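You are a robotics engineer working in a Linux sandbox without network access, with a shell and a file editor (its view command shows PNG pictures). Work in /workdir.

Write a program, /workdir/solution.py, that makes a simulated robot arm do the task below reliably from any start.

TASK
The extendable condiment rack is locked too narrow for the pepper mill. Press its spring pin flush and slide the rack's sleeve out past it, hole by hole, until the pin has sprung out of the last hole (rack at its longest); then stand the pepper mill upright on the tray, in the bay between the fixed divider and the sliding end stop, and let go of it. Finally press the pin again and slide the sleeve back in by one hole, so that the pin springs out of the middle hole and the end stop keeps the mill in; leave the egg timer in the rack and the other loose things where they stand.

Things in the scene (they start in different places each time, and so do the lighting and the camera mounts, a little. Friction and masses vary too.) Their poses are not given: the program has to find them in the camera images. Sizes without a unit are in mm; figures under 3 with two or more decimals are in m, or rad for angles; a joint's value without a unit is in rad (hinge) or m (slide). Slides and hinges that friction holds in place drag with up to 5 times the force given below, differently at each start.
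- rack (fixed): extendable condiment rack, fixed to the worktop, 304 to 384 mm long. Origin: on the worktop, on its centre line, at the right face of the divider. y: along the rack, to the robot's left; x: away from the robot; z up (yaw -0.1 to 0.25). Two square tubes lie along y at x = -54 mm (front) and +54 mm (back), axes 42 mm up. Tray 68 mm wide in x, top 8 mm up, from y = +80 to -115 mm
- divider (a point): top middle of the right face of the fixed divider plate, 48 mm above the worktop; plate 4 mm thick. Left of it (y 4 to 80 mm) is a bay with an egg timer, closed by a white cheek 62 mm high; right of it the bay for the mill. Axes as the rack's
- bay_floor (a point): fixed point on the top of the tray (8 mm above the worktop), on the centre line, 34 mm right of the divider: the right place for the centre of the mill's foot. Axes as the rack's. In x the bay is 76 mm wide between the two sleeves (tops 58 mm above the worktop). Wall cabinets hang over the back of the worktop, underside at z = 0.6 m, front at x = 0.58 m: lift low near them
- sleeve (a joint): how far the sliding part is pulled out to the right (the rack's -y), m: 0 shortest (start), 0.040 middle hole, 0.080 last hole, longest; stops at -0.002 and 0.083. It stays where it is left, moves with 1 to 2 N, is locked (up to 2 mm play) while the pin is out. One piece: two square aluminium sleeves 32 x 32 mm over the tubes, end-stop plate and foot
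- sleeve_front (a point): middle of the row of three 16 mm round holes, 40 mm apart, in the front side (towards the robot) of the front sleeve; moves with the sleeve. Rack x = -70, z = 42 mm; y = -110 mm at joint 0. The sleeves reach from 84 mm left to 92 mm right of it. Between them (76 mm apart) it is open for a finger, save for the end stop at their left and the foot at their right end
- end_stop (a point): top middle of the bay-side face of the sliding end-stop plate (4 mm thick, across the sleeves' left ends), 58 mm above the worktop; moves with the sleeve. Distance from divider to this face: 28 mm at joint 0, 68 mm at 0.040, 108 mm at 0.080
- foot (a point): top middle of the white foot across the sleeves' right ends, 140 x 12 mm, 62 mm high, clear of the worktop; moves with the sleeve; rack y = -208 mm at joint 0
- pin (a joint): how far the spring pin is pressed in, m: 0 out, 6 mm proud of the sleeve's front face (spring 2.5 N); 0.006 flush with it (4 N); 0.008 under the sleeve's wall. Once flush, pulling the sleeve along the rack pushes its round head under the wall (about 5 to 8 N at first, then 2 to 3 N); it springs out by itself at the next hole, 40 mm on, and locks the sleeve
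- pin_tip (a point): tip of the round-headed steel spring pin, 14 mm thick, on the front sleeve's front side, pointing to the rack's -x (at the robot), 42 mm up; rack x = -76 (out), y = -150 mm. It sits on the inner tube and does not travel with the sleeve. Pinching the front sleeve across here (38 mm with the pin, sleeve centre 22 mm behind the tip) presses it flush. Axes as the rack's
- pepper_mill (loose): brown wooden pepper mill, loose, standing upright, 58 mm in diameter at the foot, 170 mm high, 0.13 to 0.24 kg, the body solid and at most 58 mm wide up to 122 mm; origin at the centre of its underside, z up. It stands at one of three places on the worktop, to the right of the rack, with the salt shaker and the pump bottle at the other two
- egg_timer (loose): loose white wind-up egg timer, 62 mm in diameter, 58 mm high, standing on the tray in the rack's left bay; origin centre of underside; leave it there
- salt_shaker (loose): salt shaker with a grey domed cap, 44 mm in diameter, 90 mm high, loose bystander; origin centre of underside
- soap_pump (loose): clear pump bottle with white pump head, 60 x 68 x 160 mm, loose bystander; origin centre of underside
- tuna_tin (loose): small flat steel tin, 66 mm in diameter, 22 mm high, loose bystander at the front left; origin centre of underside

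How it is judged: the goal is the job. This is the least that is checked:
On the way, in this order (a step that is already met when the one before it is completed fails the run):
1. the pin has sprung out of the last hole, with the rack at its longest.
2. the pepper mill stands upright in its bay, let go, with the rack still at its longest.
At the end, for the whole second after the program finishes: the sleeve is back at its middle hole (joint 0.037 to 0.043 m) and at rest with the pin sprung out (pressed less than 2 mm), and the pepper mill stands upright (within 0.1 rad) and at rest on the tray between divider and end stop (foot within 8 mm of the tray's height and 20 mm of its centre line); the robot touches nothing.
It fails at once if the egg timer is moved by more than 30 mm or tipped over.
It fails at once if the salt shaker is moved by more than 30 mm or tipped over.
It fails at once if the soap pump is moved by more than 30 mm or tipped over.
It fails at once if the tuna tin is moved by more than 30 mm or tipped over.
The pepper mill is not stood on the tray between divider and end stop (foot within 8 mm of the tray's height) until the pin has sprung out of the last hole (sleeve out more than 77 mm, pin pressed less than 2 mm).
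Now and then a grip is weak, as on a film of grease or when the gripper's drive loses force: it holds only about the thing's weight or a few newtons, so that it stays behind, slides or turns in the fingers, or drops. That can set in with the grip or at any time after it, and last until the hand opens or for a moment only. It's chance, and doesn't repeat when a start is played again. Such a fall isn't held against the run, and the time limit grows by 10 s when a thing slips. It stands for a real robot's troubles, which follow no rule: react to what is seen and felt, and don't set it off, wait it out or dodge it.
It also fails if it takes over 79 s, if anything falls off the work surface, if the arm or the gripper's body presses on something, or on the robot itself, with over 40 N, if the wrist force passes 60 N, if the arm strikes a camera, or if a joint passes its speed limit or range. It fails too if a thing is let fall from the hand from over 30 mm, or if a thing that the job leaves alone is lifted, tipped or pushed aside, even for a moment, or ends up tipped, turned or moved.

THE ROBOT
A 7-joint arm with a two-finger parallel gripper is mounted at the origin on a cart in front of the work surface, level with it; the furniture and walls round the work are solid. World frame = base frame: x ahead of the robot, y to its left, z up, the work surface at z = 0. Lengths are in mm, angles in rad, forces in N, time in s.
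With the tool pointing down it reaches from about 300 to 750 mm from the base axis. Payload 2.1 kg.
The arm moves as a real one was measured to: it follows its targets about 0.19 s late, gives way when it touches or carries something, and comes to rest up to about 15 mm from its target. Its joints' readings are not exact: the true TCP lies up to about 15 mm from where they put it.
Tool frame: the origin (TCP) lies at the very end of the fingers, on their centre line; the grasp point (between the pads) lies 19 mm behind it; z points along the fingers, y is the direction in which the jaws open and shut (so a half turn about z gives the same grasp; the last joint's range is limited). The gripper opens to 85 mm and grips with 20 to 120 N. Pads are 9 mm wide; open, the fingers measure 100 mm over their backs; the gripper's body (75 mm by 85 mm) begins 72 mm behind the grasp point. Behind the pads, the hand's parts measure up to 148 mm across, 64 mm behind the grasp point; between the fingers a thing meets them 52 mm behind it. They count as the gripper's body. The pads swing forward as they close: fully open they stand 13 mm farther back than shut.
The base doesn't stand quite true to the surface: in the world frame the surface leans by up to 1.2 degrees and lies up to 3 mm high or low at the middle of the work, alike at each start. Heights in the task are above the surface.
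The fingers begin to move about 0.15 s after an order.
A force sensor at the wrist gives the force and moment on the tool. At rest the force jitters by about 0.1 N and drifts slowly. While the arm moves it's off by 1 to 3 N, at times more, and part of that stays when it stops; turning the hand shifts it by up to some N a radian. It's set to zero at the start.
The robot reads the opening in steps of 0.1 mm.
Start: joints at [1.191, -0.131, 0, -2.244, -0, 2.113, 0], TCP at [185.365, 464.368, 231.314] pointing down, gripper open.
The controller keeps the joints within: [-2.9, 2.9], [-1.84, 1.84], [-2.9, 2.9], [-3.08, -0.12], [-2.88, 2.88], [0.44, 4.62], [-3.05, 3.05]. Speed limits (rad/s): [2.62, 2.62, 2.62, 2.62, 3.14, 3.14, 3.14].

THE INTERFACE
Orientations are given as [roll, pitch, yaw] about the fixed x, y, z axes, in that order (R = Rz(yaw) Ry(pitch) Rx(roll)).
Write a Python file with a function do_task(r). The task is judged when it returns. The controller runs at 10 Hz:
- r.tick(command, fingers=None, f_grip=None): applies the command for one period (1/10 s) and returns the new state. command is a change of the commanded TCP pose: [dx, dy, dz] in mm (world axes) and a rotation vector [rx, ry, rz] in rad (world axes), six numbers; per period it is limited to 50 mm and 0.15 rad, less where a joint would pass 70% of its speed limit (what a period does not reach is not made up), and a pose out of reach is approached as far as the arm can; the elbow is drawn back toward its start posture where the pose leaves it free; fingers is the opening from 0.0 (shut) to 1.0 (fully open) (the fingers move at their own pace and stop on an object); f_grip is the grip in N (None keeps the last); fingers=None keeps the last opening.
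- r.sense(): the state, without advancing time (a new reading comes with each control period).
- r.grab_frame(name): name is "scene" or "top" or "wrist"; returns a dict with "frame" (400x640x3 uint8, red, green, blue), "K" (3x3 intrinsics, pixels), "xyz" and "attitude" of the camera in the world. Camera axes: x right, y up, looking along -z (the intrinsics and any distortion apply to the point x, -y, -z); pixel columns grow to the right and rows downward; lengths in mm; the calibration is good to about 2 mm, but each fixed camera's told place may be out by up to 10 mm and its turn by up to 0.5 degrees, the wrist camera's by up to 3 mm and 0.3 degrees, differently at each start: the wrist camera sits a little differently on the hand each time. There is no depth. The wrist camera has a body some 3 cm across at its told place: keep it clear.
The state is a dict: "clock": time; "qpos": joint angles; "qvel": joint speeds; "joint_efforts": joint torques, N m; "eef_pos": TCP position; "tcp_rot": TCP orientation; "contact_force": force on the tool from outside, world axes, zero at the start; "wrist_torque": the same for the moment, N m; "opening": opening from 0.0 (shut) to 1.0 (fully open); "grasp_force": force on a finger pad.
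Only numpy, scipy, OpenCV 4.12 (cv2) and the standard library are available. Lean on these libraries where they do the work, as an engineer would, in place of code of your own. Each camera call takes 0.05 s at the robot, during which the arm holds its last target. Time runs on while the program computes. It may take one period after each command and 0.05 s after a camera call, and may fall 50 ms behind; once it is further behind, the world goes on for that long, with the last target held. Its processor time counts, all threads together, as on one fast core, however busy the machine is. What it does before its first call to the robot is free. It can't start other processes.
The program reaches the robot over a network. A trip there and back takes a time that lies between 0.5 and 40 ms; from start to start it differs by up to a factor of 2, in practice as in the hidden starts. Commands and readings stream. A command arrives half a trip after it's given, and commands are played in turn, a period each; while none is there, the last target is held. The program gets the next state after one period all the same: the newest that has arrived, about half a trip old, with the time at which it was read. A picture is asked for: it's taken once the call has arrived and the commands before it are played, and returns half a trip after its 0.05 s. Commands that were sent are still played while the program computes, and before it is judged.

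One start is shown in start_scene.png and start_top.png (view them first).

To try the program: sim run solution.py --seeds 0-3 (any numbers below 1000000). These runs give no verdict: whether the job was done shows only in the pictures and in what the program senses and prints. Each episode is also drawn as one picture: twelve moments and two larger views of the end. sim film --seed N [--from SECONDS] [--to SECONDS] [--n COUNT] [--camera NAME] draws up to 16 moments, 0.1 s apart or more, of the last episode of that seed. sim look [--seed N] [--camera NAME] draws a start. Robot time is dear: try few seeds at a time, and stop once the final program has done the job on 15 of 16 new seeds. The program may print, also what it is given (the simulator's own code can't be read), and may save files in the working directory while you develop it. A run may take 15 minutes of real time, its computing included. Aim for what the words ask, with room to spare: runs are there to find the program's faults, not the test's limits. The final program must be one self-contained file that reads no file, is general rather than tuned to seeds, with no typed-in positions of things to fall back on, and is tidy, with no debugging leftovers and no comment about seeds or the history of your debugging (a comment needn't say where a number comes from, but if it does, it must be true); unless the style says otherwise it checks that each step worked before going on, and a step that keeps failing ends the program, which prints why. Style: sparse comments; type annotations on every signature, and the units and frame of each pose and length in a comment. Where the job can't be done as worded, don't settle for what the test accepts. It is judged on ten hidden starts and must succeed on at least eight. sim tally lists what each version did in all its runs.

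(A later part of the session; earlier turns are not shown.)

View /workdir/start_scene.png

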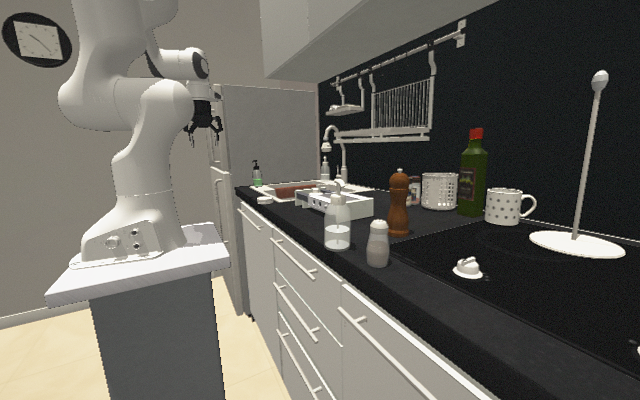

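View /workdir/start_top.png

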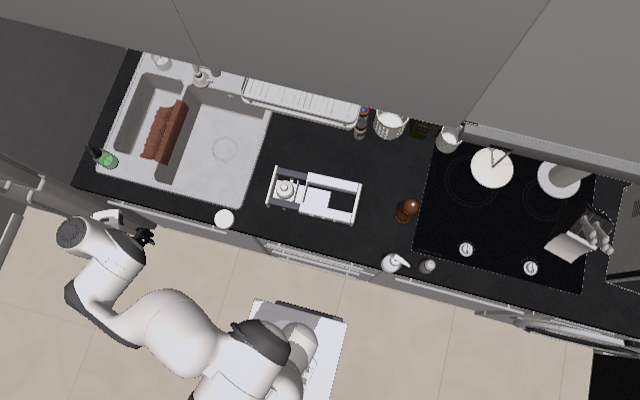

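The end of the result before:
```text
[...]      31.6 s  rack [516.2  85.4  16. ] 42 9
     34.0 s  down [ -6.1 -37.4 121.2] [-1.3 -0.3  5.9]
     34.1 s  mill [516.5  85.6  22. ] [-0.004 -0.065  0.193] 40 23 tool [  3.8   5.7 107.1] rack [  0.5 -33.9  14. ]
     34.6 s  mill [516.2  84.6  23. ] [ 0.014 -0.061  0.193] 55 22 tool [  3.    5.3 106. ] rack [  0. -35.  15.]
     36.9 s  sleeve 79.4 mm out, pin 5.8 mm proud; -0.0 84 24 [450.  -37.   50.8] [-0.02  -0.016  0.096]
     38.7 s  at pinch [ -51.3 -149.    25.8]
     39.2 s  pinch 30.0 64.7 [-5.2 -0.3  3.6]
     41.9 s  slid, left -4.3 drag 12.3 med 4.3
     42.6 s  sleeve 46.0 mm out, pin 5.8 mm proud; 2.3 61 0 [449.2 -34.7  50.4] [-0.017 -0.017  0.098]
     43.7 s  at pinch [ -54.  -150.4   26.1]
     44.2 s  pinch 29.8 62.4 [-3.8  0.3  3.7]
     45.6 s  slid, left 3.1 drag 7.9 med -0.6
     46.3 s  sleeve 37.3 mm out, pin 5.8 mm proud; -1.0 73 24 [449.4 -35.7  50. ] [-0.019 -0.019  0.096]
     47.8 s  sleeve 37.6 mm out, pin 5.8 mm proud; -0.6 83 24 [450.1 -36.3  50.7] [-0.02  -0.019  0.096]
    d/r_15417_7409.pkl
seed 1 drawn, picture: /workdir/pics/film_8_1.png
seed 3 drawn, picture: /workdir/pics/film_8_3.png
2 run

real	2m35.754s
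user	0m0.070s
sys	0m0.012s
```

View /workdir/pics/film_8_1.png

```bash
cd /workdir; cat > show.py <<'E'
import pickle,sys,cv2,numpy as np
log,fr=pickle.load(open(sys.argv[1],'rb'))
t0,t1=(float(sys.argv[2]),float(sys.argv[3])) if len(sys.argv)>2 else (0,99)
ims=[]
for n,f,s in fr:
    if t0<=s['clock']<=t1:
        im=(255*(f['frame'][:340,80:520]/255)**.7).astype(np.uint8).copy();cv2.putText(im,'%s %.1f'%(n,s['clock']),(5,20),0,.6,(0,255,0));ims.append(im)
while len(ims)%4: ims.append(ims[0]*0)
cv2.imwrite('a.png',np.vstack([np.hstack(ims[i:i+4]) for i in range(0,len(ims),4)])[...,::-1])
E
cat > lg.py <<'E'
import pickle,sys,numpy as np
np.set_printoptions(precision=1,suppress=True,floatmode='fixed')
log,fr=pickle.load(open(sys.argv[1],'rb'));c=np.zeros(3)+fr[0][2]['eef_pos']
for d,f,g,s in log:
    c=c+d[:3]
    if float(sys.argv[2])<=s['clock']<=float(sys.argv[3]): print('%.1f'%s['clock'],s['eef_pos'],c-s['eef_pos'],s['contact_force'],'%.1f %.1f'%(s['opening']*85,s['grasp_force']),(np.array(s['tcp_rot'])*1000)[1:],s['wrist_torque']*1000)
E
python3 show.py d/r_15004_6475.pkl 2 60; python3 lg.py d/r_15004_6475.pkl 5.3 13;echo; python3 lg.py d/r_15004_6475.pkl 24.5 44
```

View /workdir/a.png

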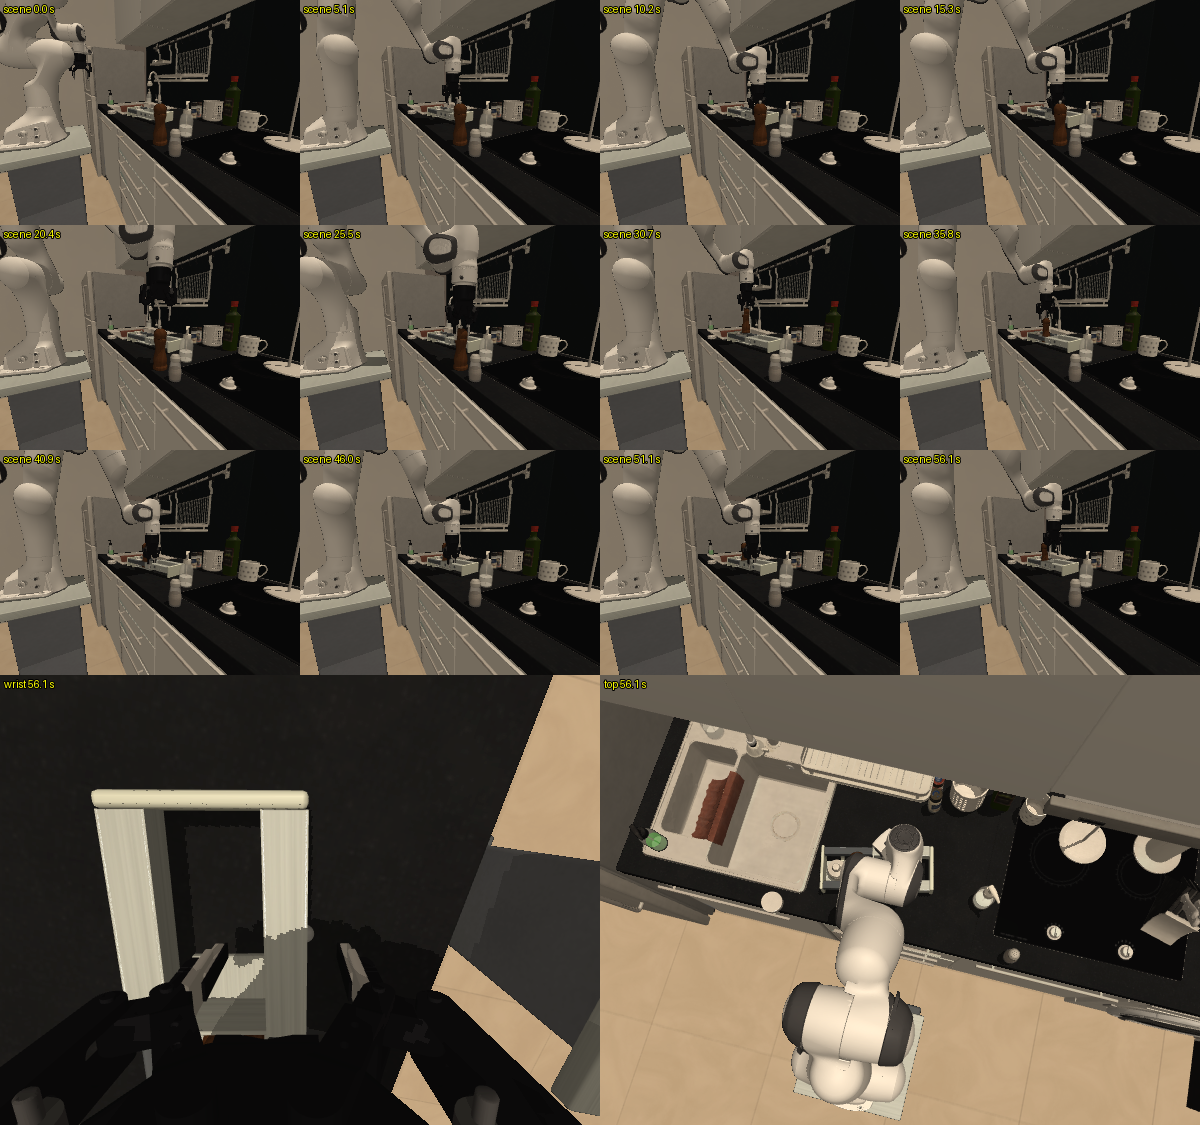

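```text
5.4 [515.9   9.2  96.2] [0.5 0.9 3.9] [ 0.7  0.9 -0.1] 62.0 0.0 [  13.0 1790.8] [-38.4 -25.2 -18.1]
5.5 [515.9   9.4  96.3] [ 0.2  0.1 -2.5] [ 0.8  1.0 -0.1] 62.0 0.0 [  12.2 1790.8] [-35.1 -10.8 -10.4]
5.6 [515.9   9.6  96.0] [ -0.2  -0.8 -11.3] [0.8 1.3 0.4] 62.0 0.0 [  11.6 1790.9] [-32.0 -34.1 -15.5]
5.7 [515.5   9.4  93.4] [ -0.1  -1.4 -19.7] [ 0.5  1.0 -0.3] 62.0 0.0 [  11.9 1790.9] [-40.9 -35.8  -5.6]
5.8 [514.6   8.6  86.8] [  0.5  -1.5 -24.7] [0.3 0.9 0.3] 62.0 0.0 [  13.7 1792.2] [-35.6 -10.3 -15.2]
5.9 [513.3   7.3  76.7] [  1.6  -1.0 -24.7] [-0.1  2.0 -0.3] 62.0 0.0 [  16.6 1794.2] [-26.7 -10.2  -5.7]
6.0 [512.2   5.8  65.0] [  2.8  -0.0 -20.2] [0.4 1.1 0.4] 62.0 0.0 [  19.8 1796.2] [-46.2 -10.5  -3.5]
6.1 [511.5   4.7  54.0] [  3.7   0.9 -13.7] [ 0.6  2.2 -0.3] 62.0 0.0 [  22.4 1798.1] [-36.5 -30.9 -15.1]
6.2 [511.1   3.9  45.4] [ 4.4  1.8 -5.8] [0.6 1.5 0.0] 62.0 0.0 [  23.7 1798.9] [-23.6 -34.3  -2.8]
6.3 [510.7   3.6  40.1] [ 5.6  2.4 -1.8] [ 0.9  1.1 -0.7] 62.0 0.0 [  24.0 1799.2] [-25.0 -20.3 -19.0]
6.4 [510.7   3.8  37.9] [ 6.4  2.6 -0.5] [0.8 1.3 0.1] 62.0 0.0 [  23.2 1798.9] [-17.4 -15.9 -17.1]
6.5 [511.2   4.1  37.5] [ 6.8  2.5 -0.2] [ 1.1  1.0 -0.0] 62.0 0.0 [  21.7 1798.2] [-16.2 -28.7 -10.6]
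6.6 [511.7   4.5  37.5] [ 7.1  2.4 -0.3] [ 0.9  1.2 -0.2] 62.0 0.0 [  20.2 1797.5] [-19.8 -23.6 -11.2]
6.7 [511.9   4.7  37.5] [ 7.4  2.2 -0.4] [0.6 0.9 0.4] 62.0 0.0 [  18.9 1796.8] [-23.3 -28.1  -9.6]
6.8 [512.1   4.9  37.5] [ 7.7  2.1 -0.4] [ 0.9  1.3 -0.2] 62.0 0.0 [  17.8 1796.4] [-29.1 -15.5 -12.8]
6.9 [512.3   5.1  37.6] [ 8.0  1.9 -0.5] [ 0.7  1.1 -0.1] 62.0 0.0 [  16.8 1796.1] [-22.9 -17.6 -21.3]
7.0 [512.8   5.2  37.8] [ 7.9  1.6 -0.8] [0.8 1.0 0.1] 62.0 0.0 [  16.0 1795.9] [-30.7 -23.2 -16.8]
7.1 [513.4   5.4  37.8] [ 7.5  1.3 -1.0] [0.8 1.5 0.3] 62.0 0.0 [  15.3 1795.7] [-38.1 -27.9 -21.0]
7.2 [513.9   5.6  37.7] [ 7.1  0.9 -1.1] [ 0.7  0.9 -0.1] 62.0 0.0 [  14.7 1795.7] [-44.1 -12.2 -28.1]
7.3 [514.3   5.8  37.5] [ 6.7  0.7 -0.9] [0.7 1.0 0.1] 56.0 0.0 [  14.0 1795.6] [-47.3  -4.7  -5.8]
7.4 [514.5   5.8  37.3] [ 6.5  0.7 -0.7] [-2.3  0.3  2.5] 41.3 1.5 [  13.4 1795.3] [-209.0  911.1  -14.6]
7.5 [513.1   5.3  37.9] [ 7.9  1.2 -1.2] [  1.8   1.8 -16.5] 29.7 61.9 [  11.7 1793.8] [  651.3 -1307.1    69.7]
7.6 [513.3   5.3  37.7] [ 7.7  1.2 -1.0] [-6.0  0.5  6.5] 29.8 64.9 [  11.1 1793.5] [ -97.6 1220.4   82.3]
7.7 [513.2   5.3  37.6] [ 8.0 -2.3 -0.4] [-5.9  0.8  6.7] 29.8 65.0 [  10.4 1793.1] [ -47.5 1301.8  102.1]
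7.8 [513.3   5.2  37.7] [ 8.2 -5.8  0.1] [-5.8  2.4  6.5] 29.8 65.0 [   9.6 1793.2] [ 375.1 1287.5   58.2]
7.9 [513.3   5.1  37.7] [ 8.5 -9.2  0.7] [-5.4  3.8  6.1] 29.8 64.9 [   8.7 1793.6] [ 814.5 1205.5    3.4]
8.0 [513.3   4.9  37.7] [  8.9 -12.5   1.2] [-5.1  5.5  5.6] 29.8 64.8 [   7.8 1793.8] [1218.2 1084.3  -61.1]
8.1 [513.3   4.6  37.7] [  9.2 -15.6   1.7] [-3.9  6.0  4.2] 29.8 64.6 [   6.9 1794.0] [1280.5  811.2  -74.4]
8.2 [513.6   3.1  37.8] [  9.5 -17.6   2.0] [ 0.0  7.3 -2.9] 29.8 63.7 [   6.3 1794.1] [1519.6 -304.2  -98.6]
8.3 [514.0   1.1  37.8] [  9.8 -19.0   1.8] [-1.2  8.9 -1.1] 29.8 63.6 [   5.9 1794.4] [2034.3  -62.5 -113.6]
8.4 [514.5  -0.7  37.8] [ 10.2 -20.6   1.7] [-0.2  7.3 -1.3] 29.8 63.6 [   5.4 1794.6] [1503.7  -56.5 -115.1]
8.5 [515.4  -4.8  37.9] [ 10.1 -20.0   1.6] [-0.1  5.8 -1.4] 29.8 63.5 [   5.7 1794.1] [1138.9  -57.8  -58.9]
8.6 [516.6 -10.3  38.0] [  9.6 -17.9   1.5] [-0.1  6.1 -1.6] 29.8 63.5 [   6.2 1793.7] [995.7  48.4 -35.4]
8.7 [517.8 -15.5  38.1] [  9.2 -16.1   1.3] [ 0.0  4.8 -0.9] 29.8 63.4 [   6.7 1793.5] [902.5 161.0 -11.9]
8.8 [518.9 -19.9  38.1] [  8.9 -15.0   1.2] [ 0.4  4.7 -0.2] 29.8 63.4 [   7.2 1793.5] [839.2 297.7   2.7]
8.9 [519.8 -23.7  38.2] [  8.9 -14.7   1.2] [-0.8  4.4 -0.5] 29.8 63.4 [   7.6 1793.5] [741.5 417.0   1.3]
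9.0 [520.7 -27.8  38.3] [  8.2 -12.4   1.1] [-0.3  3.3 -0.3] 29.7 63.3 [   8.1 1793.3] [347.1 487.4  33.9]
9.1 [521.7 -32.1  38.3] [ 7.6 -9.8  1.0] [0.3 2.7 0.7] 29.7 63.3 [   8.6 1793.1] [298.1 563.3  66.2]
9.2 [522.5 -35.5  38.4] [ 7.2 -8.2  1.0] [-0.2  7.4  2.1] 29.7 63.2 [   9.0 1793.0] [1894.4  784.4   76.2]
9.3 [522.5 -35.5  38.4] [  7.7 -10.0   1.2] [-0.4  5.0  1.4] 29.7 63.3 [   8.1 1793.5] [745.2 800.4  25.9]
9.4 [522.5 -35.5  38.4] [  8.0 -11.7   1.3] [-0.6  5.6  1.1] 29.7 63.3 [   7.5 1793.6] [855.9 769.4  -5.6]
9.5 [522.5 -35.5  38.4] [  8.4 -13.5   1.4] [-0.9  6.2  0.9] 29.7 63.2 [   6.7 1793.8] [1072.4  781.7  -29.1]
9.6 [522.5 -35.5  38.4] [  8.7 -15.2   1.5] [-1.1  7.1  1.0] 29.7 63.2 [   5.9 1793.9] [1245.1  819.2  -56.5]
9.7 [522.5 -35.6  38.4] [  9.1 -16.9   1.6] [-1.2  7.8  1.0] 29.7 63.2 [   5.0 1794.0] [1451.4  828.9  -71.5]
9.8 [522.5 -35.7  38.4] [  9.4 -18.6   1.7] [-1.4  8.4  1.2] 29.7 63.2 [   4.1 1794.1] [1662.3  829.8  -98.8]
9.9 [522.5 -35.7  38.4] [  9.8 -20.3   1.8] [-1.9  9.2  1.0] 29.7 63.3 [   3.2 1794.2] [1854.1  844.7 -128.7]
10.0 [522.5 -35.8  38.4] [ 10.1 -22.0   2.0] [-2.1 10.0  0.9] 29.8 63.3 [   2.4 1794.4] [2062.0  864.5 -145.4]
10.1 [522.5 -35.9  38.4] [ 10.4 -23.7   2.0] [-2.5 10.8  1.2] 29.8 63.3 [   1.5 1794.5] [2258.8  887.9 -177.2]
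10.2 [522.5 -35.9  38.4] [ 10.7 -25.4   2.2] [-2.5 11.5  1.2] 29.8 63.3 [   0.6 1794.6] [2474.4  900.5 -184.9]
10.3 [522.5 -36.0  38.4] [ 11.1 -27.1   2.3] [-2.7 12.2  0.9] 29.8 63.4 [  -0.2 1794.8] [2678.3  925.2 -223.0]
10.4 [522.5 -36.0  38.4] [ 11.4 -28.8   2.4] [-3.0 13.0  1.0] 29.8 63.4 [  -1.0 1794.9] [2877.8  936.3 -246.1]
10.5 [522.6 -35.9  38.4] [ 7.3  1.6 -0.7] [-3.0  9.8  1.7] 29.8 63.6 [  -1.9 1795.3] [1962.4 1006.4 -261.8]
10.6 [522.5 -35.3  38.3] [ 7.4  1.0 -0.6] [-4.6  1.5  3.5] 29.8 63.8 [  -2.2 1796.3] [-422.6 1425.7 -288.8]
10.7 [522.5 -35.2  38.3] [ 7.4  0.9 -0.6] [-4.8  1.5  3.9] 29.8 63.9 [  -2.2 1796.5] [-389.5 1438.8 -300.6]
10.8 [522.4 -35.1  37.6] [7.5 0.8 0.1] [ 0.6  1.3 -0.2] 35.7 0.0 [  -2.4 1796.7] [-54.5 -52.6 -24.9]
10.9 [522.8 -34.3  37.0] [ 7.1 -0.0  0.7] [1.2 1.3 0.2] 50.6 0.0 [  -2.8 1798.2] [-77.9 -19.3  -6.5]
11.0 [523.3 -33.5  37.2] [ 6.6 -0.8  0.5] [ 0.7  1.1 -0.1] 61.9 0.0 [  -2.9 1799.5] [-52.7 -19.1 -29.4]
11.1 [523.7 -33.3  37.5] [ 6.2 -1.0  0.3] [0.9 1.2 0.1] 62.0 0.0 [  -2.9 1800.0] [-74.8  -8.0 -14.2]
11.2 [523.8 -33.2  37.5] [ 5.8 -2.0  0.5] [0.9 1.1 0.1] 62.0 0.0 [  -2.8 1800.2] [-51.4 -17.7 -21.7]
11.3 [523.8 -33.4  37.5] [ 5.4 -2.6  0.8] [0.8 1.4 0.0] 62.0 0.0 [  -1.6 1802.3] [-57.2 -24.6  -9.3]
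11.5 [523.7 -33.9  37.5] [4.1 1.1 0.8] [ 1.0  1.1 -0.0] 62.0 0.0 [   1.8 1806.3] [-60.8 -10.7 -10.7]
11.6 [523.7 -34.2  37.5] [2.4 7.8 0.6] [0.9 0.7 0.0] 62.0 0.0 [   4.8 1805.7] [-86.9 -12.1 -13.2]
11.7 [523.8 -32.4  37.5] [-0.0 14.6  0.2] [ 0.6 -0.1 -0.0] 62.0 0.0 [   8.0 1804.1] [-101.6  -11.2  -15.8]
11.8 [524.1 -27.0  37.4] [-2.7 18.1 -0.1] [1.5 0.2 0.4] 62.0 0.0 [  10.5 1802.9] [-91.0 -26.8  -8.9]
11.9 [523.6 -18.3  36.9] [-4.4 16.3  0.1] [0.2 1.1 1.0] 62.0 0.0 [  12.3 1802.9] [-61.1 -46.7 -20.6]
12.0 [522.0  -8.7  35.7] [-4.6 11.0  1.2] [1.7 0.9 0.6] 62.0 0.0 [  13.4 1803.4] [-14.5 -30.3 -13.0]
12.1 [520.3  -0.8  34.2] [-3.6  3.3  2.8] [ 1.2  1.9 -0.1] 62.0 0.0 [  14.5 1803.9] [ 17.9 -27.8 -12.5]
12.2 [518.9   3.3  33.0] [-3.7 -1.0  4.7] [ 1.0  1.9 -0.3] 62.0 0.0 [  15.7 1803.7] [  5.0 -18.4 -23.2]
12.3 [518.1   4.0  32.2] [-4.4 -1.7  6.5] [0.9 1.6 0.1] 62.0 0.0 [  16.9 1802.1] [-43.1 -29.5 -19.9]
12.4 [517.4   3.9  31.7] [-5.2 -1.9  8.1] [ 1.1  0.9 -0.1] 62.0 0.0 [  17.9 1800.4] [-55.7 -25.3 -14.3]
12.5 [516.4   3.9  32.0] [-5.4 -2.1  9.2] [0.8 1.2 0.2] 62.0 0.0 [  18.7 1799.1] [-31.8 -31.7 -20.5]
12.6 [515.2   3.8  33.0] [-5.2 -2.3  9.5] [1.2 1.2 0.2] 62.0 0.0 [  19.4 1798.2] [ -1.1 -14.8 -14.5]
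12.7 [514.1   3.8  34.5] [-4.7 -2.5  9.0] [0.7 1.0 0.4] 62.0 0.0 [  19.9 1797.9] [-44.7 -13.8  -6.3]
12.8 [513.1   3.7  36.1] [-4.0 -2.7  7.9] [0.4 1.0 0.7] 62.0 0.0 [  20.2 1797.9] [-42.3 -14.9  -6.4]
12.9 [512.4   3.8  37.4] [-3.2 -3.0  6.7] [ 0.8  1.2 -0.0] 62.0 0.0 [  20.3 1797.8] [-12.3  -7.3  -5.3]
13.0 [512.0   3.8  38.2] [-2.5 -3.2  5.5] [1.0 1.3 0.3] 62.0 0.0 [  20.5 1797.8] [-28.7 -12.1 -22.9]

24.6 [ 389.3 -273.3  120.4] [ 7.5 -3.6  1.9] [ 0.3  0.5 -0.1] 85.0 0.0 [   2.5 1570.9] [-64.7  -1.7  -8.1]
24.8 [ 391.1 -274.6  121.2] [ 5.9 -2.4  1.4] [ 1.0  0.6 -0.1] 85.0 0.0 [   4.0 1570.7] [-58.7   0.1 -12.1]
24.9 [ 391.5 -274.8  121.3] [ 5.5 -2.1  1.3] [ 0.6  0.7 -0.1] 79.2 0.0 [   4.2 1570.6] [-71.4  -8.9 -17.5]
25.0 [ 391.7 -274.9  121.4] [ 5.3 -2.0  1.2] [ 0.8  0.6 -0.3] 64.2 0.0 [   4.3 1570.6] [-57.4 -12.0  -2.3]
25.1 [ 391.7 -275.0  121.4] [ 5.2 -2.0  1.2] [ 0.3  0.8 -0.0] 49.3 0.1 [   4.4 1570.6] [-39.5  82.4  -8.4]
25.2 [ 393.2 -276.3  123.0] [ 3.8 -0.7 -0.4] [ 0.9  0.3 -1.0] 43.7 80.2 [   6.4 1569.9] [-105.5  -17.6   -1.1]
25.3 [ 393.0 -276.3  122.4] [ 3.9 -0.7  0.3] [1.0 0.4 0.1] 43.7 80.4 [   5.8 1569.8] [-73.8 -63.1 -17.1]
25.4 [ 393.0 -276.2  122.3] [ 3.9 -0.8  4.8] [-0.1  0.9  1.1] 43.7 80.5 [   5.7 1569.9] [-33.2 117.4  -2.1]
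25.5 [ 393.2 -276.3  122.5] [ 3.3 -0.2 12.6] [ 0.3  0.9 -1.4] 43.7 80.4 [   6.0 1569.9] [-22.1  48.5  -6.7]
25.6 [ 393.6 -276.5  123.0] [ 2.3  0.4 23.5] [ 0.6  1.0 -2.4] 43.7 80.3 [   6.0 1570.2] [-63.8   5.1  -4.8]
25.7 [ 394.1 -276.7  126.2] [ 1.2  1.0 34.1] [ 0.8 -0.1 -3.3] 43.7 80.3 [   3.5 1570.5] [-82.1  -9.9  -9.1]
25.8 [ 395.0 -277.1  134.3] [-0.3  2.0 40.1] [ 0.0  1.2 -2.9] 43.7 80.3 [   0.8 1570.6] [-91.6 -21.1   1.7]
25.9 [ 395.8 -277.6  146.9] [-1.9  3.0 39.8] [ 1.5  0.5 -2.1] 43.7 80.3 [  -0.6 1570.5] [-98.4 -30.0 -19.5]
26.0 [ 396.2 -277.8  161.7] [-3.1  3.8 33.9] [ 0.7  0.4 -0.8] 43.7 80.3 [  -0.7 1570.4] [-100.8  -16.4   -4.2]
26.1 [ 396.0 -277.5  175.5] [-3.6  4.2 25.3] [ 1.0  0.1 -2.0] 43.7 80.3 [   0.2 1570.5] [-101.6  -27.8   -3.9]
26.2 [ 395.2 -276.6  186.0] [-3.5  3.9 15.6] [ 1.3  0.6 -1.2] 43.7 80.3 [   1.1 1570.8] [-82.4 -22.6  -2.5]
26.3 [ 394.0 -275.6  191.9] [-3.9  3.9 11.2] [ 1.3  0.9 -1.5] 43.7 80.3 [   1.6 1571.1] [-69.2 -13.9  -6.5]
26.4 [ 392.9 -274.5  194.1] [-4.1  3.5 10.4] [ 0.3  0.4 -1.9] 43.7 80.3 [   0.5 1571.6] [-80.0  -1.4  -9.5]
26.5 [ 391.8 -273.7  194.6] [-4.0  3.0 10.6] [ 1.0  0.6 -2.0] 43.7 80.3 [  -1.5 1571.9] [-88.4  -9.4 -20.1]
26.7 [ 390.6 -272.9  194.7] [-1.2  2.4 11.2] [ 0.6  0.5 -1.8] 43.7 80.3 [  -3.8 1571.7] [-85.5 -16.3  -2.5]
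26.8 [ 390.5 -272.6  194.7] [ 3.2  2.3 11.4] [ 0.5  0.3 -1.5] 43.7 80.3 [  -4.1 1572.3] [-105.9   -0.1   -8.6]
26.9 [ 391.4 -271.8  195.0] [ 9.3  2.0 11.3] [ 0.3  0.4 -2.0] 43.7 80.3 [  -3.4 1574.7] [-89.6  18.4 -12.8]
27.0 [ 394.0 -270.8  196.5] [15.0  2.8 10.0] [ 0.2  0.7 -1.7] 43.7 80.3 [  -0.8 1579.7] [-94.1  23.1  -9.4]
27.1 [ 398.5 -269.6  199.0] [16.5  8.1  7.5] [ 0.1  0.9 -1.3] 43.7 80.3 [   3.0 1587.6] [-117.5   15.4   -5.2]
27.2 [ 404.2 -267.2  200.6] [13.4 18.0  5.2] [ 0.7  0.2 -1.4] 43.7 80.3 [   6.2 1597.9] [-151.7  -31.5   -8.4]
27.3 [ 409.3 -261.3  200.4] [ 9.3 27.6  4.5] [ 0.3 -0.1 -1.4] 43.7 80.3 [   6.9 1605.6] [-173.0  -20.3  -17.3]
27.4 [ 414.5 -250.9  199.8] [ 5.4 34.7  4.2] [-0.0 -0.3 -1.2] 43.7 80.3 [   4.9 1612.1] [-148.5    1.1  -23.2]
27.5 [ 420.5 -237.0  198.3] [ 0.5 40.1  4.7] [ 0.4  0.2 -2.7] 43.7 80.3 [   2.2 1618.8] [-154.3  -75.0  -20.8]
27.6 [ 425.2 -219.6  195.7] [-3.8 43.6  6.5] [ 1.1  0.1 -1.9] 43.7 80.3 [  -1.8 1625.9] [-149.1  -69.1   -9.6]
27.7 [ 427.8 -199.4  193.5] [-6.7 45.5  8.3] [ 1.9 -0.6 -1.4] 43.7 80.3 [  -5.3 1633.3] [-142.7  -83.9   -8.5]
27.8 [ 429.0 -177.3  192.4] [-8.1 46.4  9.2] [ 0.4  0.2 -2.8] 43.7 80.3 [  -7.1 1641.1] [-122.1  -92.0  -10.5]
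27.9 [ 429.2 -154.1  192.4] [-8.4 46.5  9.0] [-0.6  0.3 -2.7] 43.7 80.3 [  -7.0 1649.3] [-116.8  -81.0   -9.6]
28.0 [ 428.7 -130.1  193.1] [-8.1 46.1  8.1] [ 0.5  0.6 -2.1] 43.7 80.3 [  -5.2 1657.8] [-94.9 -78.3 -23.8]
28.1 [ 427.7 -105.7  193.8] [-7.3 45.5  7.0] [ 1.6  0.6 -1.9] 43.7 80.3 [  -2.5 1666.5] [-98.3 -85.2  -2.4]
28.2 [426.4 -81.2 194.3] [-6.1 44.7  6.0] [ 0.5  2.1 -1.9] 43.7 80.3 [   0.7 1675.4] [-80.1 -75.4 -11.8]
28.3 [424.9 -56.9 194.5] [-4.5 43.8  5.1] [ 0.5 -0.2 -2.1] 43.7 80.3 [   4.2 1684.5] [-61.8 -69.2  -8.9]
28.4 [423.4 -32.9 194.4] [-2.6 43.0  4.4] [ 1.1 -0.3 -2.1] 43.7 80.3 [   7.8 1693.8] [-44.2 -48.6  -7.0]
28.5 [422.5  -9.5 194.1] [-1.0 42.3  3.9] [ 2.2  0.5 -1.3] 43.7 80.3 [  11.9 1703.1] [-26.1 -42.0  -0.3]
28.6 [422.1  13.4 193.5] [ 0.3 41.5  3.6] [ 0.3  0.1 -1.8] 43.7 80.3 [  15.9 1712.4] [-24.1 -41.9 -19.9]
28.7 [422.0  35.5 193.0] [ 4.5 38.5  3.4] [ 1.2  0.8 -1.8] 43.7 80.3 [  19.8 1721.6] [ 24.9 -58.2  -1.1]
28.8 [421.9  55.7 192.8] [16.2 31.3  3.0] [1.2 2.1 0.3] 43.7 80.3 [  25.6 1730.7] [ 49.9   8.1 -24.0]
28.9 [423.4  72.7 192.8] [31.7 22.4  2.5] [ 0.1  1.4 -0.8] 43.7 80.3 [  29.3 1738.3] [ 72.7  99.7 -14.9]
29.0 [430.1  86.2 193.8] [42.4 15.7  1.1] [-0.5  1.3 -1.8] 43.7 80.3 [  25.9 1743.8] [ 91.0 137.5   1.1]
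29.1 [442.7  94.8 195.4] [45.7 13.2 -1.2] [ 0.6  1.1 -2.5] 43.7 80.3 [  22.9 1749.9] [ 21.7  74.8 -10.4]
29.2 [458.5 100.5 196.2] [43.9 12.9 -2.7] [ 0.1  1.4 -1.2] 43.7 80.3 [  21.7 1756.2] [-31.9  45.8 -16.6]
29.3 [475.0 105.9 195.3] [39.3 12.2 -2.6] [ 0.5  0.6 -2.7] 43.7 80.3 [  19.7 1762.9] [-42.6   7.2  -9.4]
29.4 [490.6 111.4 193.2] [33.6 10.6 -1.3] [ 1.2  2.1 -1.7] 43.7 80.3 [  16.9 1769.7] [-39.2  -8.2  -7.5]
29.5 [504.4 116.6 190.6] [27.3  8.3  0.8] [ 1.0  1.7 -1.9] 43.7 80.3 [  14.1 1775.9] [-46.0 -12.7  -2.3]
29.6 [516.0 121.2 188.1] [20.5  5.5  3.2] [ 2.3  1.0 -2.5] 43.7 80.3 [  11.8 1781.5] [-46.0 -48.4  -2.8]
29.7 [524.8 124.8 186.0] [14.5  2.8  5.4] [ 2.5  1.4 -2.0] 43.7 80.3 [  10.4 1785.8] [-43.7 -46.2 -15.2]
29.8 [530.7 127.1 184.7] [9.4 0.4 7.2] [ 0.5  1.4 -2.0] 43.7 80.3 [  10.0 1788.9] [-35.2 -30.6  -0.3]
29.9 [534.1 128.4 184.4] [ 6.8 -1.2  9.0] [ 1.4  1.6 -1.1] 43.7 80.3 [  10.3 1790.9] [-37.0 -33.8  -5.1]
30.0 [535.9 128.6 185.0] [ 5.6 -2.0  9.9] [ 1.4  1.4 -1.7] 43.7 80.3 [  12.1 1792.5] [-48.9 -29.3  -8.5]
30.1 [536.8 128.3 186.4] [ 4.6 -2.2  9.8] [ 1.1  1.3 -1.6] 43.7 80.3 [  15.2 1793.9] [-42.7 -24.4  -1.4]
30.2 [537.5 127.9 188.3] [ 3.6 -2.3  8.8] [ 0.8  1.2 -2.0] 43.7 80.3 [  18.4 1795.0] [-33.6 -32.9 -15.6]
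30.3 [537.7 127.6 189.8] [ 2.8 -2.3  7.7] [ 1.2  1.2 -1.7] 43.7 80.3 [  21.1 1795.7] [-30.2 -28.3  -8.8]
30.4 [537.8 127.4 190.5] [ 2.2 -2.4  6.8] [ 1.2  1.2 -1.6] 43.7 80.3 [  22.9 1796.0] [-29.1 -33.7 -15.3]
30.5 [537.7 127.2 190.6] [ 1.6 -2.5  6.4] [ 1.2  1.2 -2.0] 43.7 80.3 [  23.9 1796.1] [-13.3 -36.9 -30.8]
30.6 [537.7 127.1 190.5] [ 1.1 -2.5  6.2] [ 1.1  1.2 -1.9] 43.7 80.3 [  24.4 1795.9] [-20.0 -29.2 -12.8]
30.7 [537.7 126.9 190.4] [ 0.5 -2.4  5.9] [ 0.9  1.4 -1.8] 43.7 80.3 [  24.9 1795.7] [-16.4 -22.6 -28.7]
30.8 [537.8 126.6 190.4] [ 0.1 -2.2  2.1] [ 1.0  1.4 -2.0] 43.7 80.3 [  25.7 1795.4] [-19.8 -28.2 -16.3]
30.9 [537.7 126.5 190.0] [ 0.3 -2.1 -4.0] [ 1.2  1.1 -1.7] 43.7 80.3 [  25.9 1795.3] [-10.8 -39.3 -11.8]
31.0 [537.1 126.2 188.2] [  1.3  -1.9 -10.9] [ 0.9  0.8 -2.1] 43.7 80.3 [  25.8 1794.8] [ -2.1 -76.9 -19.6]
31.1 [535.5 125.8 183.3] [  3.4  -1.4 -15.8] [ 1.3  0.6 -1.8] 43.7 80.3 [  25.2 1794.1] [-15.5 -16.5 -28.8]
31.2 [535.1 125.6 175.4] [  4.7  -1.2 -17.2] [ 0.9  1.5 -0.8] 43.7 80.3 [  24.6 1793.5] [-18.6 -60.2 -17.5]
31.3 [535.3 125.4 165.6] [  5.2  -0.9 -14.2] [ 0.4  1.5 -1.7] 43.7 80.3 [  24.2 1793.2] [-14.0 -48.9 -13.8]
31.4 [535.7 125.4 155.6] [ 5.5 -0.7 -8.5] [ 0.4  0.7 -0.7] 43.7 80.3 [  23.6 1793.2] [-20.7 -42.6 -12.4]
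31.5 [536.3 125.4 147.6] [ 5.3 -0.6 -1.0] [ 1.2  1.8 -3.0] 43.7 80.3 [  23.0 1793.4] [-32.4 -51.6 -12.8]
31.6 [537.0 125.7 142.9] [ 5.4 -0.5  3.4] [ 1.0  0.9 -3.0] 43.7 80.3 [  22.5 1793.6] [-17.6 -49.6  -1.7]
31.7 [538.1 126.0 141.5] [ 5.0 -0.6  4.8] [ 0.5  0.8 -1.7] 43.7 80.3 [  22.5 1793.7] [-21.1 -50.6 -11.6]
31.8 [539.5 126.4 141.8] [ 3.9 -0.9  4.9] [ 0.6  1.2 -1.4] 43.7 80.3 [  22.9 1794.0] [-38.2 -46.3  -3.7]
31.9 [540.8 126.8 142.1] [ 2.5 -1.3  5.0] [ 0.9  0.9 -2.2] 43.7 80.3 [  23.4 1794.4] [-29.1 -24.9 -10.1]
32.0 [541.6 127.1 142.1] [ 1.3 -1.7  5.2] [ 0.8  1.1 -2.0] 43.7 80.3 [  23.8 1794.6] [-22.1 -23.0 -20.4]
32.1 [541.9 127.1 141.9] [ 0.3 -2.0  5.7] [ 0.9  0.9 -1.8] 43.7 80.3 [  24.3 1794.7] [-22.1 -31.8  -5.2]
32.2 [541.9 127.0 141.5] [-0.5 -2.0  6.4] [ 0.6  0.9 -1.9] 43.7 80.3 [  24.9 1794.7] [-21.5 -15.7 -10.9]
32.3 [541.6 126.7 141.0] [-1.1 -1.9  7.3] [ 0.5  1.1 -1.6] 43.7 80.3 [  25.5 1794.5] [-30.8 -25.4   0.8]
32.4 [541.4 126.4 140.7] [-1.5 -1.7  8.2] [ 0.7  1.4 -2.0] 43.7 80.3 [  26.1 1794.4] [-17.0 -15.6  -6.5]
32.6 [541.1 126.2 140.4] [-2.3 -1.4  6.2] [ 1.0  1.1 -1.6] 43.7 80.3 [  26.9 1794.3] [-12.2 -23.1 -11.4]
32.7 [540.9 126.1 139.9] [-2.7 -1.2  3.6] [ 0.7  1.1 -1.6] 43.7 80.3 [  27.2 1794.4] [-24.7 -38.1  -8.2]
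32.8 [540.2 125.9 138.5] [-2.5 -0.9  2.6] [ 0.5  1.5 -1.5] 43.7 80.3 [  27.5 1794.5] [-16.5 -26.1  -8.8]
32.9 [539.0 125.7 136.4] [-1.6 -0.6  4.9] [ 0.7  1.3 -1.0] 43.7 80.3 [  27.7 1794.9] [-10.5  -9.1  -9.9]
33.0 [537.9 125.5 134.7] [-0.6 -0.2  6.6] [ 0.4  1.3 -1.5] 43.7 80.3 [  28.0 1795.3] [ -8.4 -20.6  -3.7]
33.1 [537.5 125.4 134.0] [-0.1  0.3  7.0] [ 0.6  1.0 -1.7] 43.7 80.3 [  28.4 1795.4] [-20.1 -16.8  -7.3]
33.2 [537.5 125.3 133.9] [0.1 0.7 7.0] [ 0.7  1.0 -1.6] 43.7 80.3 [  28.9 1795.4] [ -3.2 -13.8  -9.3]
33.3 [537.7 125.3 133.9] [0.1 1.1 6.8] [ 0.8  1.0 -1.6] 43.7 80.3 [  29.2 1795.5] [-28.2 -14.9 -15.1]
33.4 [537.9 125.2 133.9] [0.1 1.6 6.7] [ 0.6  0.9 -1.7] 43.7 80.3 [  29.6 1795.4] [-5.6 -9.4 -7.4]
33.5 [537.9 125.2 134.0] [0.1 2.0 6.6] [ 0.8  0.9 -1.8] 43.7 80.3 [  29.9 1795.4] [-12.3 -15.8 -10.0]
33.6 [538.0 125.1 133.9] [0.2 2.5 6.5] [ 0.7  1.0 -1.5] 43.7 80.3 [  30.3 1795.4] [-16.2 -19.1   1.8]
33.7 [538.0 125.1 134.0] [0.2 3.0 6.4] [ 0.8  1.3 -1.6] 43.7 80.3 [  30.6 1795.5] [-11.1 -21.3 -13.3]
33.8 [538.0 125.0 133.9] [0.3 3.6 6.3] [ 0.6  1.1 -1.8] 43.7 80.3 [  31.0 1795.5] [ -9.7 -14.7  -6.7]
33.9 [538.0 125.0 133.9] [0.4 4.1 4.7] [ 0.7  0.9 -1.5] 43.7 80.3 [  31.1 1795.3] [-14.9 -11.7 -17.0]
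34.0 [537.9 125.2 133.9] [0.4 3.9 3.2] [ 0.9  0.7 -1.9] 43.7 80.3 [  30.1 1794.2] [-1.1 -2.3 -9.5]
34.1 [537.9 125.4 133.7] [0.4 3.6 1.9] [ 0.9  0.8 -1.6] 43.7 80.3 [  29.4 1793.4] [-30.9 -29.2  -9.7]
34.2 [537.7 125.4 133.1] [0.6 3.7 1.0] [ 0.8  0.9 -1.9] 43.7 80.3 [  29.3 1793.1] [-13.9 -14.2 -18.7]
34.3 [537.3 125.3 132.2] [1.1 3.7 0.4] [ 0.6  1.0 -1.4] 43.7 80.3 [  29.3 1793.0] [-13.3 -21.6  -7.3]
34.4 [536.8 125.2 131.2] [ 1.5  3.9 -0.1] [ 0.6  0.5 -1.6] 43.7 80.3 [  29.4 1793.0] [  2.6 -16.1 -12.8]
34.5 [536.5 125.1 130.0] [ 1.9  4.0 -0.4] [ 0.9  1.1 -1.5] 43.7 80.3 [  29.4 1793.0] [-21.1  -5.0  -9.6]
34.6 [536.8 125.0 129.9] [ 1.5  4.1 -1.8] [0.4 0.8 0.6] 43.7 80.7 [  29.4 1792.4] [-10.5 149.2  -2.9]
34.7 [537.0 125.0 129.8] [ 1.4  4.1 -3.2] [0.1 0.7 1.4] 43.7 80.8 [  29.4 1792.3] [-58.5 222.1   0.9]
34.8 [537.2 125.1 129.7] [ 1.2  4.0 -4.6] [0.2 0.6 2.2] 43.7 80.9 [  29.6 1792.3] [-74.6 266.7   5.8]
34.9 [537.4 125.0 129.7] [ 1.0  4.0 -6.1] [0.1 0.4 3.1] 43.7 81.1 [  29.7 1792.1] [-84.3 345.0  -3.3]
35.0 [537.6 125.1 129.7] [ 0.8  4.0 -7.6] [-0.1  0.5  4.3] 43.7 81.2 [  29.7 1792.0] [-101.5  412.7    4.4]
35.1 [537.8 125.1 129.6] [-0.1  2.4  6.5] [-0.3  0.7  4.3] 43.7 81.3 [  29.7 1791.7] [-71.4 404.0  -1.3]
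35.2 [537.8 125.1 129.8] [-0.1  2.4  6.4] [0.3 1.1 0.4] 43.7 80.7 [  28.5 1790.0] [ 78.4 108.4  -5.0]
35.3 [537.8 125.0 129.8] [-0.1  2.5  6.4] [ 1.0  1.0 -0.1] 49.7 0.0 [  28.3 1789.3] [-34.6  28.4  -4.7]
35.4 [538.0 124.6 130.0] [-0.3  2.9  6.2] [1.1 1.2 0.7] 64.7 0.0 [  28.6 1788.7] [ -5.2 -14.0 -19.7]
35.5 [538.1 124.4 130.0] [-0.3  3.1  6.1] [0.9 1.0 0.5] 79.6 0.0 [  28.8 1788.4] [-32.2  13.3 -19.1]
35.6 [538.1 124.4 130.0] [-0.3  3.2  6.1] [0.6 1.0 0.2] 85.0 0.0 [  28.9 1788.3] [-11.2  22.5 -12.9]
35.8 [538.1 124.4 130.0] [0.1 1.1 9.4] [ 0.6  1.1 -0.0] 85.0 0.0 [  29.2 1788.4] [-14.7  17.4 -15.4]
35.9 [538.3 123.9 130.5] [ 0.6 -2.1 14.2] [0.6 1.6 0.0] 85.0 0.0 [  29.4 1787.5] [ -3.2  24.4 -13.1]
36.0 [539.5 122.2 132.4] [ 0.9 -7.4 17.1] [0.5 1.6 0.3] 85.0 0.0 [  29.7 1784.0] [ 5.5 14.3 -3.6]
36.1 [541.7 118.7 136.2] [  0.9 -14.5  15.4] [ 0.8  1.7 -0.1] 85.0 0.0 [  29.9 1781.5] [23.3 17.1 -9.9]
36.2 [543.8 112.2 140.5] [  1.3 -20.2  11.6] [ 0.2  1.4 -0.1] 85.0 0.0 [  30.1 1781.6] [20.3 30.1  1.2]
36.3 [546.0 102.3 143.8] [  1.3 -22.0   9.0] [0.4 1.6 0.1] 85.0 0.0 [  30.0 1782.5] [ 29.0  30.8 -13.5]
36.4 [548.2  89.8 145.4] [  0.9 -19.5   7.8] [ 1.2 -0.6  1.3] 85.0 0.0 [  29.8 1783.1] [-11.1  11.0  -5.8]
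36.5 [550.1  77.2 146.1] [  0.2 -13.6   7.3] [1.0 0.1 0.6] 85.0 0.0 [  29.4 1783.7] [-54.6  12.2 -13.8]
36.6 [551.3  66.7 146.7] [-0.4 -6.8  6.8] [0.4 0.5 0.7] 85.0 0.0 [  28.8 1784.5] [-74.7  10.0 -13.4]
36.7 [551.9  59.8 147.1] [-2.4 -2.9  4.2] [0.8 0.2 0.9] 85.0 0.0 [  28.0 1786.0] [-60.6  -2.6 -12.1]
36.8 [551.9  56.3 147.1] [-4.7 -4.9  0.4] [ 1.3  1.2 -0.4] 79.2 0.0 [  27.1 1788.3] [-40.3   5.2 -12.6]
36.9 [551.6  53.8 146.9] [ -7.8 -10.7  -5.0] [0.9 1.2 0.3] 64.2 0.0 [  26.5 1791.3] [  1.5 -11.7 -18.4]
37.0 [550.0  49.5 145.2] [-10.5 -16.7 -10.4] [0.3 1.9 1.2] 62.0 0.0 [  25.6 1794.1] [ 33.8 -45.2 -16.6]
37.1 [545.5  41.4 140.7] [-10.8 -20.0 -13.8] [1.1 1.1 0.3] 62.0 0.0 [  24.0 1795.7] [ 19.3 -35.5 -18.8]
37.2 [540.0  30.6 134.2] [ -9.9 -20.6 -15.4] [0.8 2.3 0.6] 62.0 0.0 [  22.1 1796.4] [-18.1 -41.3 -29.7]
37.3 [534.9  18.4 126.6] [ -9.0 -18.8 -15.2] [0.6 1.1 1.1] 62.0 0.0 [  20.6 1796.5] [-31.3 -36.7 -10.3]
37.4 [530.0   6.3 118.5] [ -7.3 -15.2 -13.3] [1.1 3.3 0.1] 62.0 0.0 [  19.3 1796.2] [-40.5 -28.3 -14.6]
37.5 [525.6  -4.2 110.9] [ -5.0 -10.2 -10.1] [1.5 0.8 0.4] 62.0 0.0 [  18.4 1796.2] [-66.7 -39.8 -10.5]
37.6 [522.0 -12.1 104.7] [-2.3 -5.2 -6.4] [ 1.5  0.8 -0.1] 62.0 0.0 [  17.7 1796.5] [-72.9   0.5  -6.0]
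37.7 [519.5 -17.1 100.4] [ 0.5 -0.2 -2.6] [ 0.9  1.0 -0.0] 62.0 0.0 [  17.3 1797.0] [-81.4 -21.0 -16.1]
37.8 [518.4 -19.1  98.2] [ 2.3  1.9 -1.1] [ 0.9  0.9 -0.5] 62.0 0.0 [  17.5 1797.6] [-58.6  -3.0 -17.7]
37.9 [518.8 -19.3  97.5] [ 2.6  1.7 -1.0] [0.8 1.0 0.2] 62.0 0.0 [  18.5 1798.2] [ -9.3 -14.4 -18.8]
38.0 [519.6 -19.3  97.2] [ 2.3  1.4 -1.2] [0.7 1.4 0.2] 62.0 0.0 [  19.6 1798.4] [-36.5 -23.2 -11.9]
38.1 [520.3 -19.3  97.0] [ 1.9  1.2 -1.3] [0.6 1.3 0.1] 62.0 0.0 [  20.5 1798.4] [-32.2 -11.4 -16.9]
38.2 [520.7 -19.4  96.6] [ 1.2  2.5 -4.8] [1.2 1.2 0.1] 62.0 0.0 [  21.3 1798.2] [-29.9 -15.8  -9.5]
38.3 [520.8 -19.3  95.7] [  0.4   4.9 -10.6] [0.9 0.6 0.9] 62.0 0.0 [  21.7 1798.4] [-39.4  -6.8 -27.9]
38.4 [520.4 -18.3  92.7] [ -0.3   7.5 -16.8] [0.9 1.7 0.8] 62.0 0.0 [  22.1 1800.4] [-42.4 -12.4 -20.7]
38.5 [519.5 -16.0  86.6] [ -0.6   9.5 -21.5] [1.4 1.0 0.9] 62.0 0.0 [  22.2 1805.0] [-44.2  -5.8 -21.4]
38.6 [518.2 -12.8  77.6] [ -0.4  10.6 -23.4] [1.8 1.0 0.1] 62.0 0.0 [  22.0 1811.2] [-30.1  -2.3 -20.3]
38.7 [516.5  -9.0  66.8] [  0.2  10.6 -22.0] [0.1 0.8 0.7] 62.0 0.0 [  21.1 1817.6] [-28.6   0.3 -14.3]
38.8 [515.0  -5.3  55.5] [  1.2   9.8 -17.4] [1.8 0.9 0.2] 62.0 0.0 [  20.1 1819.8] [-25.3  -2.0 -18.4]
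38.9 [513.8  -2.1  45.6] [  2.2   8.2 -11.2] [ 0.1  1.6 -1.0] 62.0 0.0 [  18.9 1819.0] [-28.9   0.8 -15.2]
39.0 [513.2   0.4  38.2] [ 3.0  6.1 -3.8] [ 0.1  2.2 -0.3] 62.0 0.0 [  18.0 1816.8] [-20.9  -9.9 -18.7]
39.1 [512.9   1.7  34.1] [3.6 5.5 0.7] [ 0.7  1.3 -0.2] 62.0 0.0 [  17.4 1814.0] [-30.8 -12.5  -4.6]
39.2 [513.0   2.3  33.0] [3.9 5.6 2.2] [0.8 1.4 0.2] 62.0 0.0 [  17.3 1809.8] [-32.3  -9.7  -8.0]
39.3 [513.4   2.9  33.1] [3.8 5.6 2.8] [0.5 1.7 0.1] 62.0 0.0 [  17.5 1804.6] [-49.8 -14.2  -1.3]
39.4 [513.6   3.8  33.2] [3.7 5.1 3.5] [ 0.6  1.2 -0.2] 62.0 0.0 [  17.6 1799.4] [-35.5   1.4  -9.3]
39.5 [513.6   4.8  33.2] [3.9 4.3 4.2] [0.7 1.2 0.0] 62.0 0.0 [  17.5 1795.1] [-28.3 -11.3  -5.9]
39.6 [513.7   5.7  33.2] [3.9 3.2 4.9] [1.1 1.0 0.4] 62.0 0.0 [  17.5 1792.0] [-12.9  -9.1 -20.4]
39.7 [513.6   6.2  33.2] [4.1 2.2 5.7] [0.8 1.3 0.1] 62.0 0.0 [  17.4 1790.1] [-34.8 -13.0 -13.8]
39.8 [513.6   6.4  33.2] [4.2 1.4 6.4] [0.7 1.0 0.2] 62.0 0.0 [  17.4 1789.3] [-25.9  11.4 -26.7]
39.9 [513.9   6.4  33.3] [4.1 0.7 7.0] [0.9 0.8 0.1] 62.0 0.0 [  17.5 1789.3] [-29.4  -9.0  -6.2]
40.0 [514.3   6.4  33.6] [3.7 0.1 7.3] [ 0.8  0.7 -0.0] 62.0 0.0 [  17.6 1789.2] [-37.8  -2.4 -17.2]
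40.1 [514.8   6.4  33.9] [3.2 0.1 7.0] [ 0.6  1.1 -0.2] 56.0 0.0 [  17.8 1789.3] [-35.9  -3.7 -14.6]
40.2 [515.1   6.4  34.2] [2.9 0.1 6.7] [-2.3  0.8  2.5] 41.3 1.5 [  18.1 1789.6] [-196.3  960.1  -35.0]
40.3 [513.1   6.0  35.0] [4.9 0.5 6.0] [ 3.6  0.6 -8.7] 29.8 65.5 [  17.9 1790.1] [ -114.7 -1488.7    31.7]
40.4 [513.3   6.0  34.9] [4.7 0.5 6.1] [-2.9  1.1 -0.1] 29.8 66.9 [  18.1 1790.3] [ 87.6 629.5  19.3]
40.5 [513.3   6.0  34.9] [3.6 3.9 6.0] [-2.9  1.0  0.4] 29.8 66.9 [  18.1 1790.3] [ 25.2 650.3  13.9]
40.6 [513.3   6.0  34.9] [2.6 7.2 5.9] [-2.8 -0.3  0.9] 29.8 66.9 [  18.3 1790.5] [-319.9  611.6   -8.1]
40.7 [513.3   6.1  34.9] [ 1.5 10.4  5.9] [-3.1 -1.8  1.2] 29.8 66.9 [  19.6 1790.5] [-614.1  536.8    8.5]
40.8 [513.2   6.3  34.9] [ 0.4 13.6  5.9] [-2.4 -3.1  1.4] 29.8 66.7 [  21.6 1790.7] [-998.6  398.2   70.4]
40.9 [513.2   6.4  34.9] [-0.6 16.8  5.9] [-1.9 -4.5  1.1] 29.8 66.7 [  23.7 1790.9] [-1348.6   172.0   109.5]
41.0 [513.1   6.7  34.9] [-1.6 19.9  5.9] [-1.4 -5.0  0.6] 29.8 66.7 [  25.7 1791.1] [-1391.1    25.1   141.2]
41.1 [512.8   8.1  34.8] [-2.3 21.8  5.9] [-0.7 -5.5  0.8] 29.8 66.7 [  26.6 1791.2] [-1391.5   -35.9   144.0]
41.2 [512.1  10.9  34.8] [-2.7 22.3  5.9] [-1.2 -7.1  0.5] 29.8 66.9 [  26.9 1791.3] [-1737.4  -113.4   107.6]
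41.3 [511.5  13.5  34.7] [-3.2 23.1  5.9] [-1.1 -5.0  0.4] 29.8 66.9 [  27.7 1791.0] [-1179.4  -113.3   162.6]
41.4 [510.5  18.1  34.7] [-3.2 21.9  5.9] [-1.9 -4.5  1.4] 29.8 66.8 [  26.7 1791.1] [-1004.6   -93.8   113.5]
41.5 [509.2  23.7  34.6] [-3.0 19.6  6.0] [-1.5 -4.4  1.0] 29.8 66.8 [  25.6 1791.3] [-945.9 -137.1   91.6]
41.6 [508.0  28.9  34.5] [-2.8 17.8  6.1] [-1.4 -4.1 -0.7] 29.8 66.9 [  24.7 1791.2] [-905.6 -144.3   78.2]
41.7 [507.0  33.3  34.4] [-2.9 16.7  6.0] [-1.5 -3.0  0.3] 29.8 67.0 [  24.2 1791.2] [-865.3 -167.2   67.8]
41.8 [506.1  37.0  34.4] [-2.7 14.7  6.0] [-1.2 -3.0 -0.0] 29.8 67.0 [  24.0 1791.1] [-642.5 -151.9   86.4]
41.9 [505.1  41.3  34.3] [-2.3 12.1  6.1] [-1.3 -1.4  0.7] 29.8 66.9 [  23.2 1791.4] [-408.0 -149.8   30.6]
42.0 [504.3  45.1  34.3] [-2.1 10.0  6.1] [-1.3 -1.2  0.0] 29.8 66.9 [  22.6 1791.5] [-383.6 -138.3   28.1]
42.1 [503.7  47.7  34.2] [-2.1  9.1  6.1] [-1.4 -2.0  0.1] 29.8 66.9 [  22.2 1791.4] [-482.5 -194.2   31.4]
42.2 [503.7  48.0  34.2] [-2.7 10.5  6.0] [-0.6 -3.1 -0.0] 29.8 66.9 [  23.2 1791.1] [-739.3 -243.5   81.2]
42.3 [503.6  48.0  34.2] [-3.2 12.2  6.0] [-0.1 -3.7 -0.2] 29.8 66.6 [  23.7 1791.1] [-947.6 -301.2  101.3]
42.4 [503.6  48.1  34.2] [-3.8 13.9  5.9] [ 0.2 -4.5 -0.2] 29.8 66.6 [  24.6 1791.1] [-1166.3  -353.9   100.1]
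42.5 [503.6  48.1  34.2] [-4.3 15.6  5.9] [ 0.6 -5.3 -0.1] 29.8 66.6 [  25.6 1791.1] [-1368.3  -417.5   149.6]
42.6 [503.6  48.2  34.2] [-4.8 17.2  5.8] [ 0.8 -6.2 -0.2] 29.8 66.5 [  26.7 1791.2] [-1568.5  -456.0   154.0]
42.7 [503.6  48.2  34.2] [-5.4 18.9  5.7] [ 1.0 -7.0 -0.0] 29.8 66.5 [  27.7 1791.2] [-1759.7  -508.8   163.1]
42.8 [503.6  48.3  34.2] [-5.9 20.6  5.6] [ 1.2 -8.1 -0.4] 29.8 66.5 [  28.7 1791.2] [-1981.7  -548.0   193.9]
42.9 [503.6  48.3  34.2] [-6.4 22.2  5.5] [ 1.3 -9.1 -0.3] 29.8 66.5 [  29.7 1791.2] [-2184.3  -588.9   215.8]
43.0 [503.6  48.4  34.2] [-6.9 23.9  5.4] [ 1.4 -9.8 -0.2] 29.8 66.5 [  30.8 1791.2] [-2377.4  -638.4   227.2]
43.1 [503.6  48.5  34.2] [-7.5 25.5  5.4] [  1.7 -10.6  -0.3] 29.8 66.5 [  31.8 1791.2] [-2571.6  -687.2   255.8]
43.2 [503.5  48.6  34.2] [-8.0 27.2  5.3] [  1.8 -11.1  -0.5] 29.8 66.5 [  32.9 1791.2] [-2800.4  -718.4   261.1]
43.3 [503.6  48.4  34.2] [3.9 2.4 5.4] [ 1.5 -9.2 -0.3] 29.8 66.4 [  33.8 1790.9] [-2147.6  -594.6   276.2]
43.4 [503.7  47.9  34.2] [3.8 3.0 5.4] [ 0.2 -1.2 -0.2] 29.8 66.4 [  34.0 1789.9] [  83.2 -165.0  331.9]
43.5 [503.7  47.8  34.2] [3.8 3.0 5.4] [ 0.4 -1.3 -0.3] 29.8 66.4 [  34.0 1789.9] [  45.3 -164.0  331.9]
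43.6 [503.8  47.9  33.7] [3.7 2.9 5.9] [ 1.3  1.2 -0.2] 35.8 0.0 [  34.0 1790.0] [  5.1 -44.4  -2.7]
43.7 [504.2  48.0  33.9] [3.3 2.9 5.7] [0.7 0.9 0.1] 50.6 0.0 [  34.1 1790.0] [-13.4  27.0  -7.7]
43.8 [504.5  48.0  34.1] [3.0 2.8 5.5] [1.1 0.9 0.1] 61.9 0.0 [  34.1 1790.0] [  2.6 -14.9  -8.4]
43.9 [504.5  48.0  34.1] [3.0 2.8 5.4] [1.0 0.8 0.3] 62.0 0.0 [  34.2 1790.0] [-28.1   3.7 -15.2]
```

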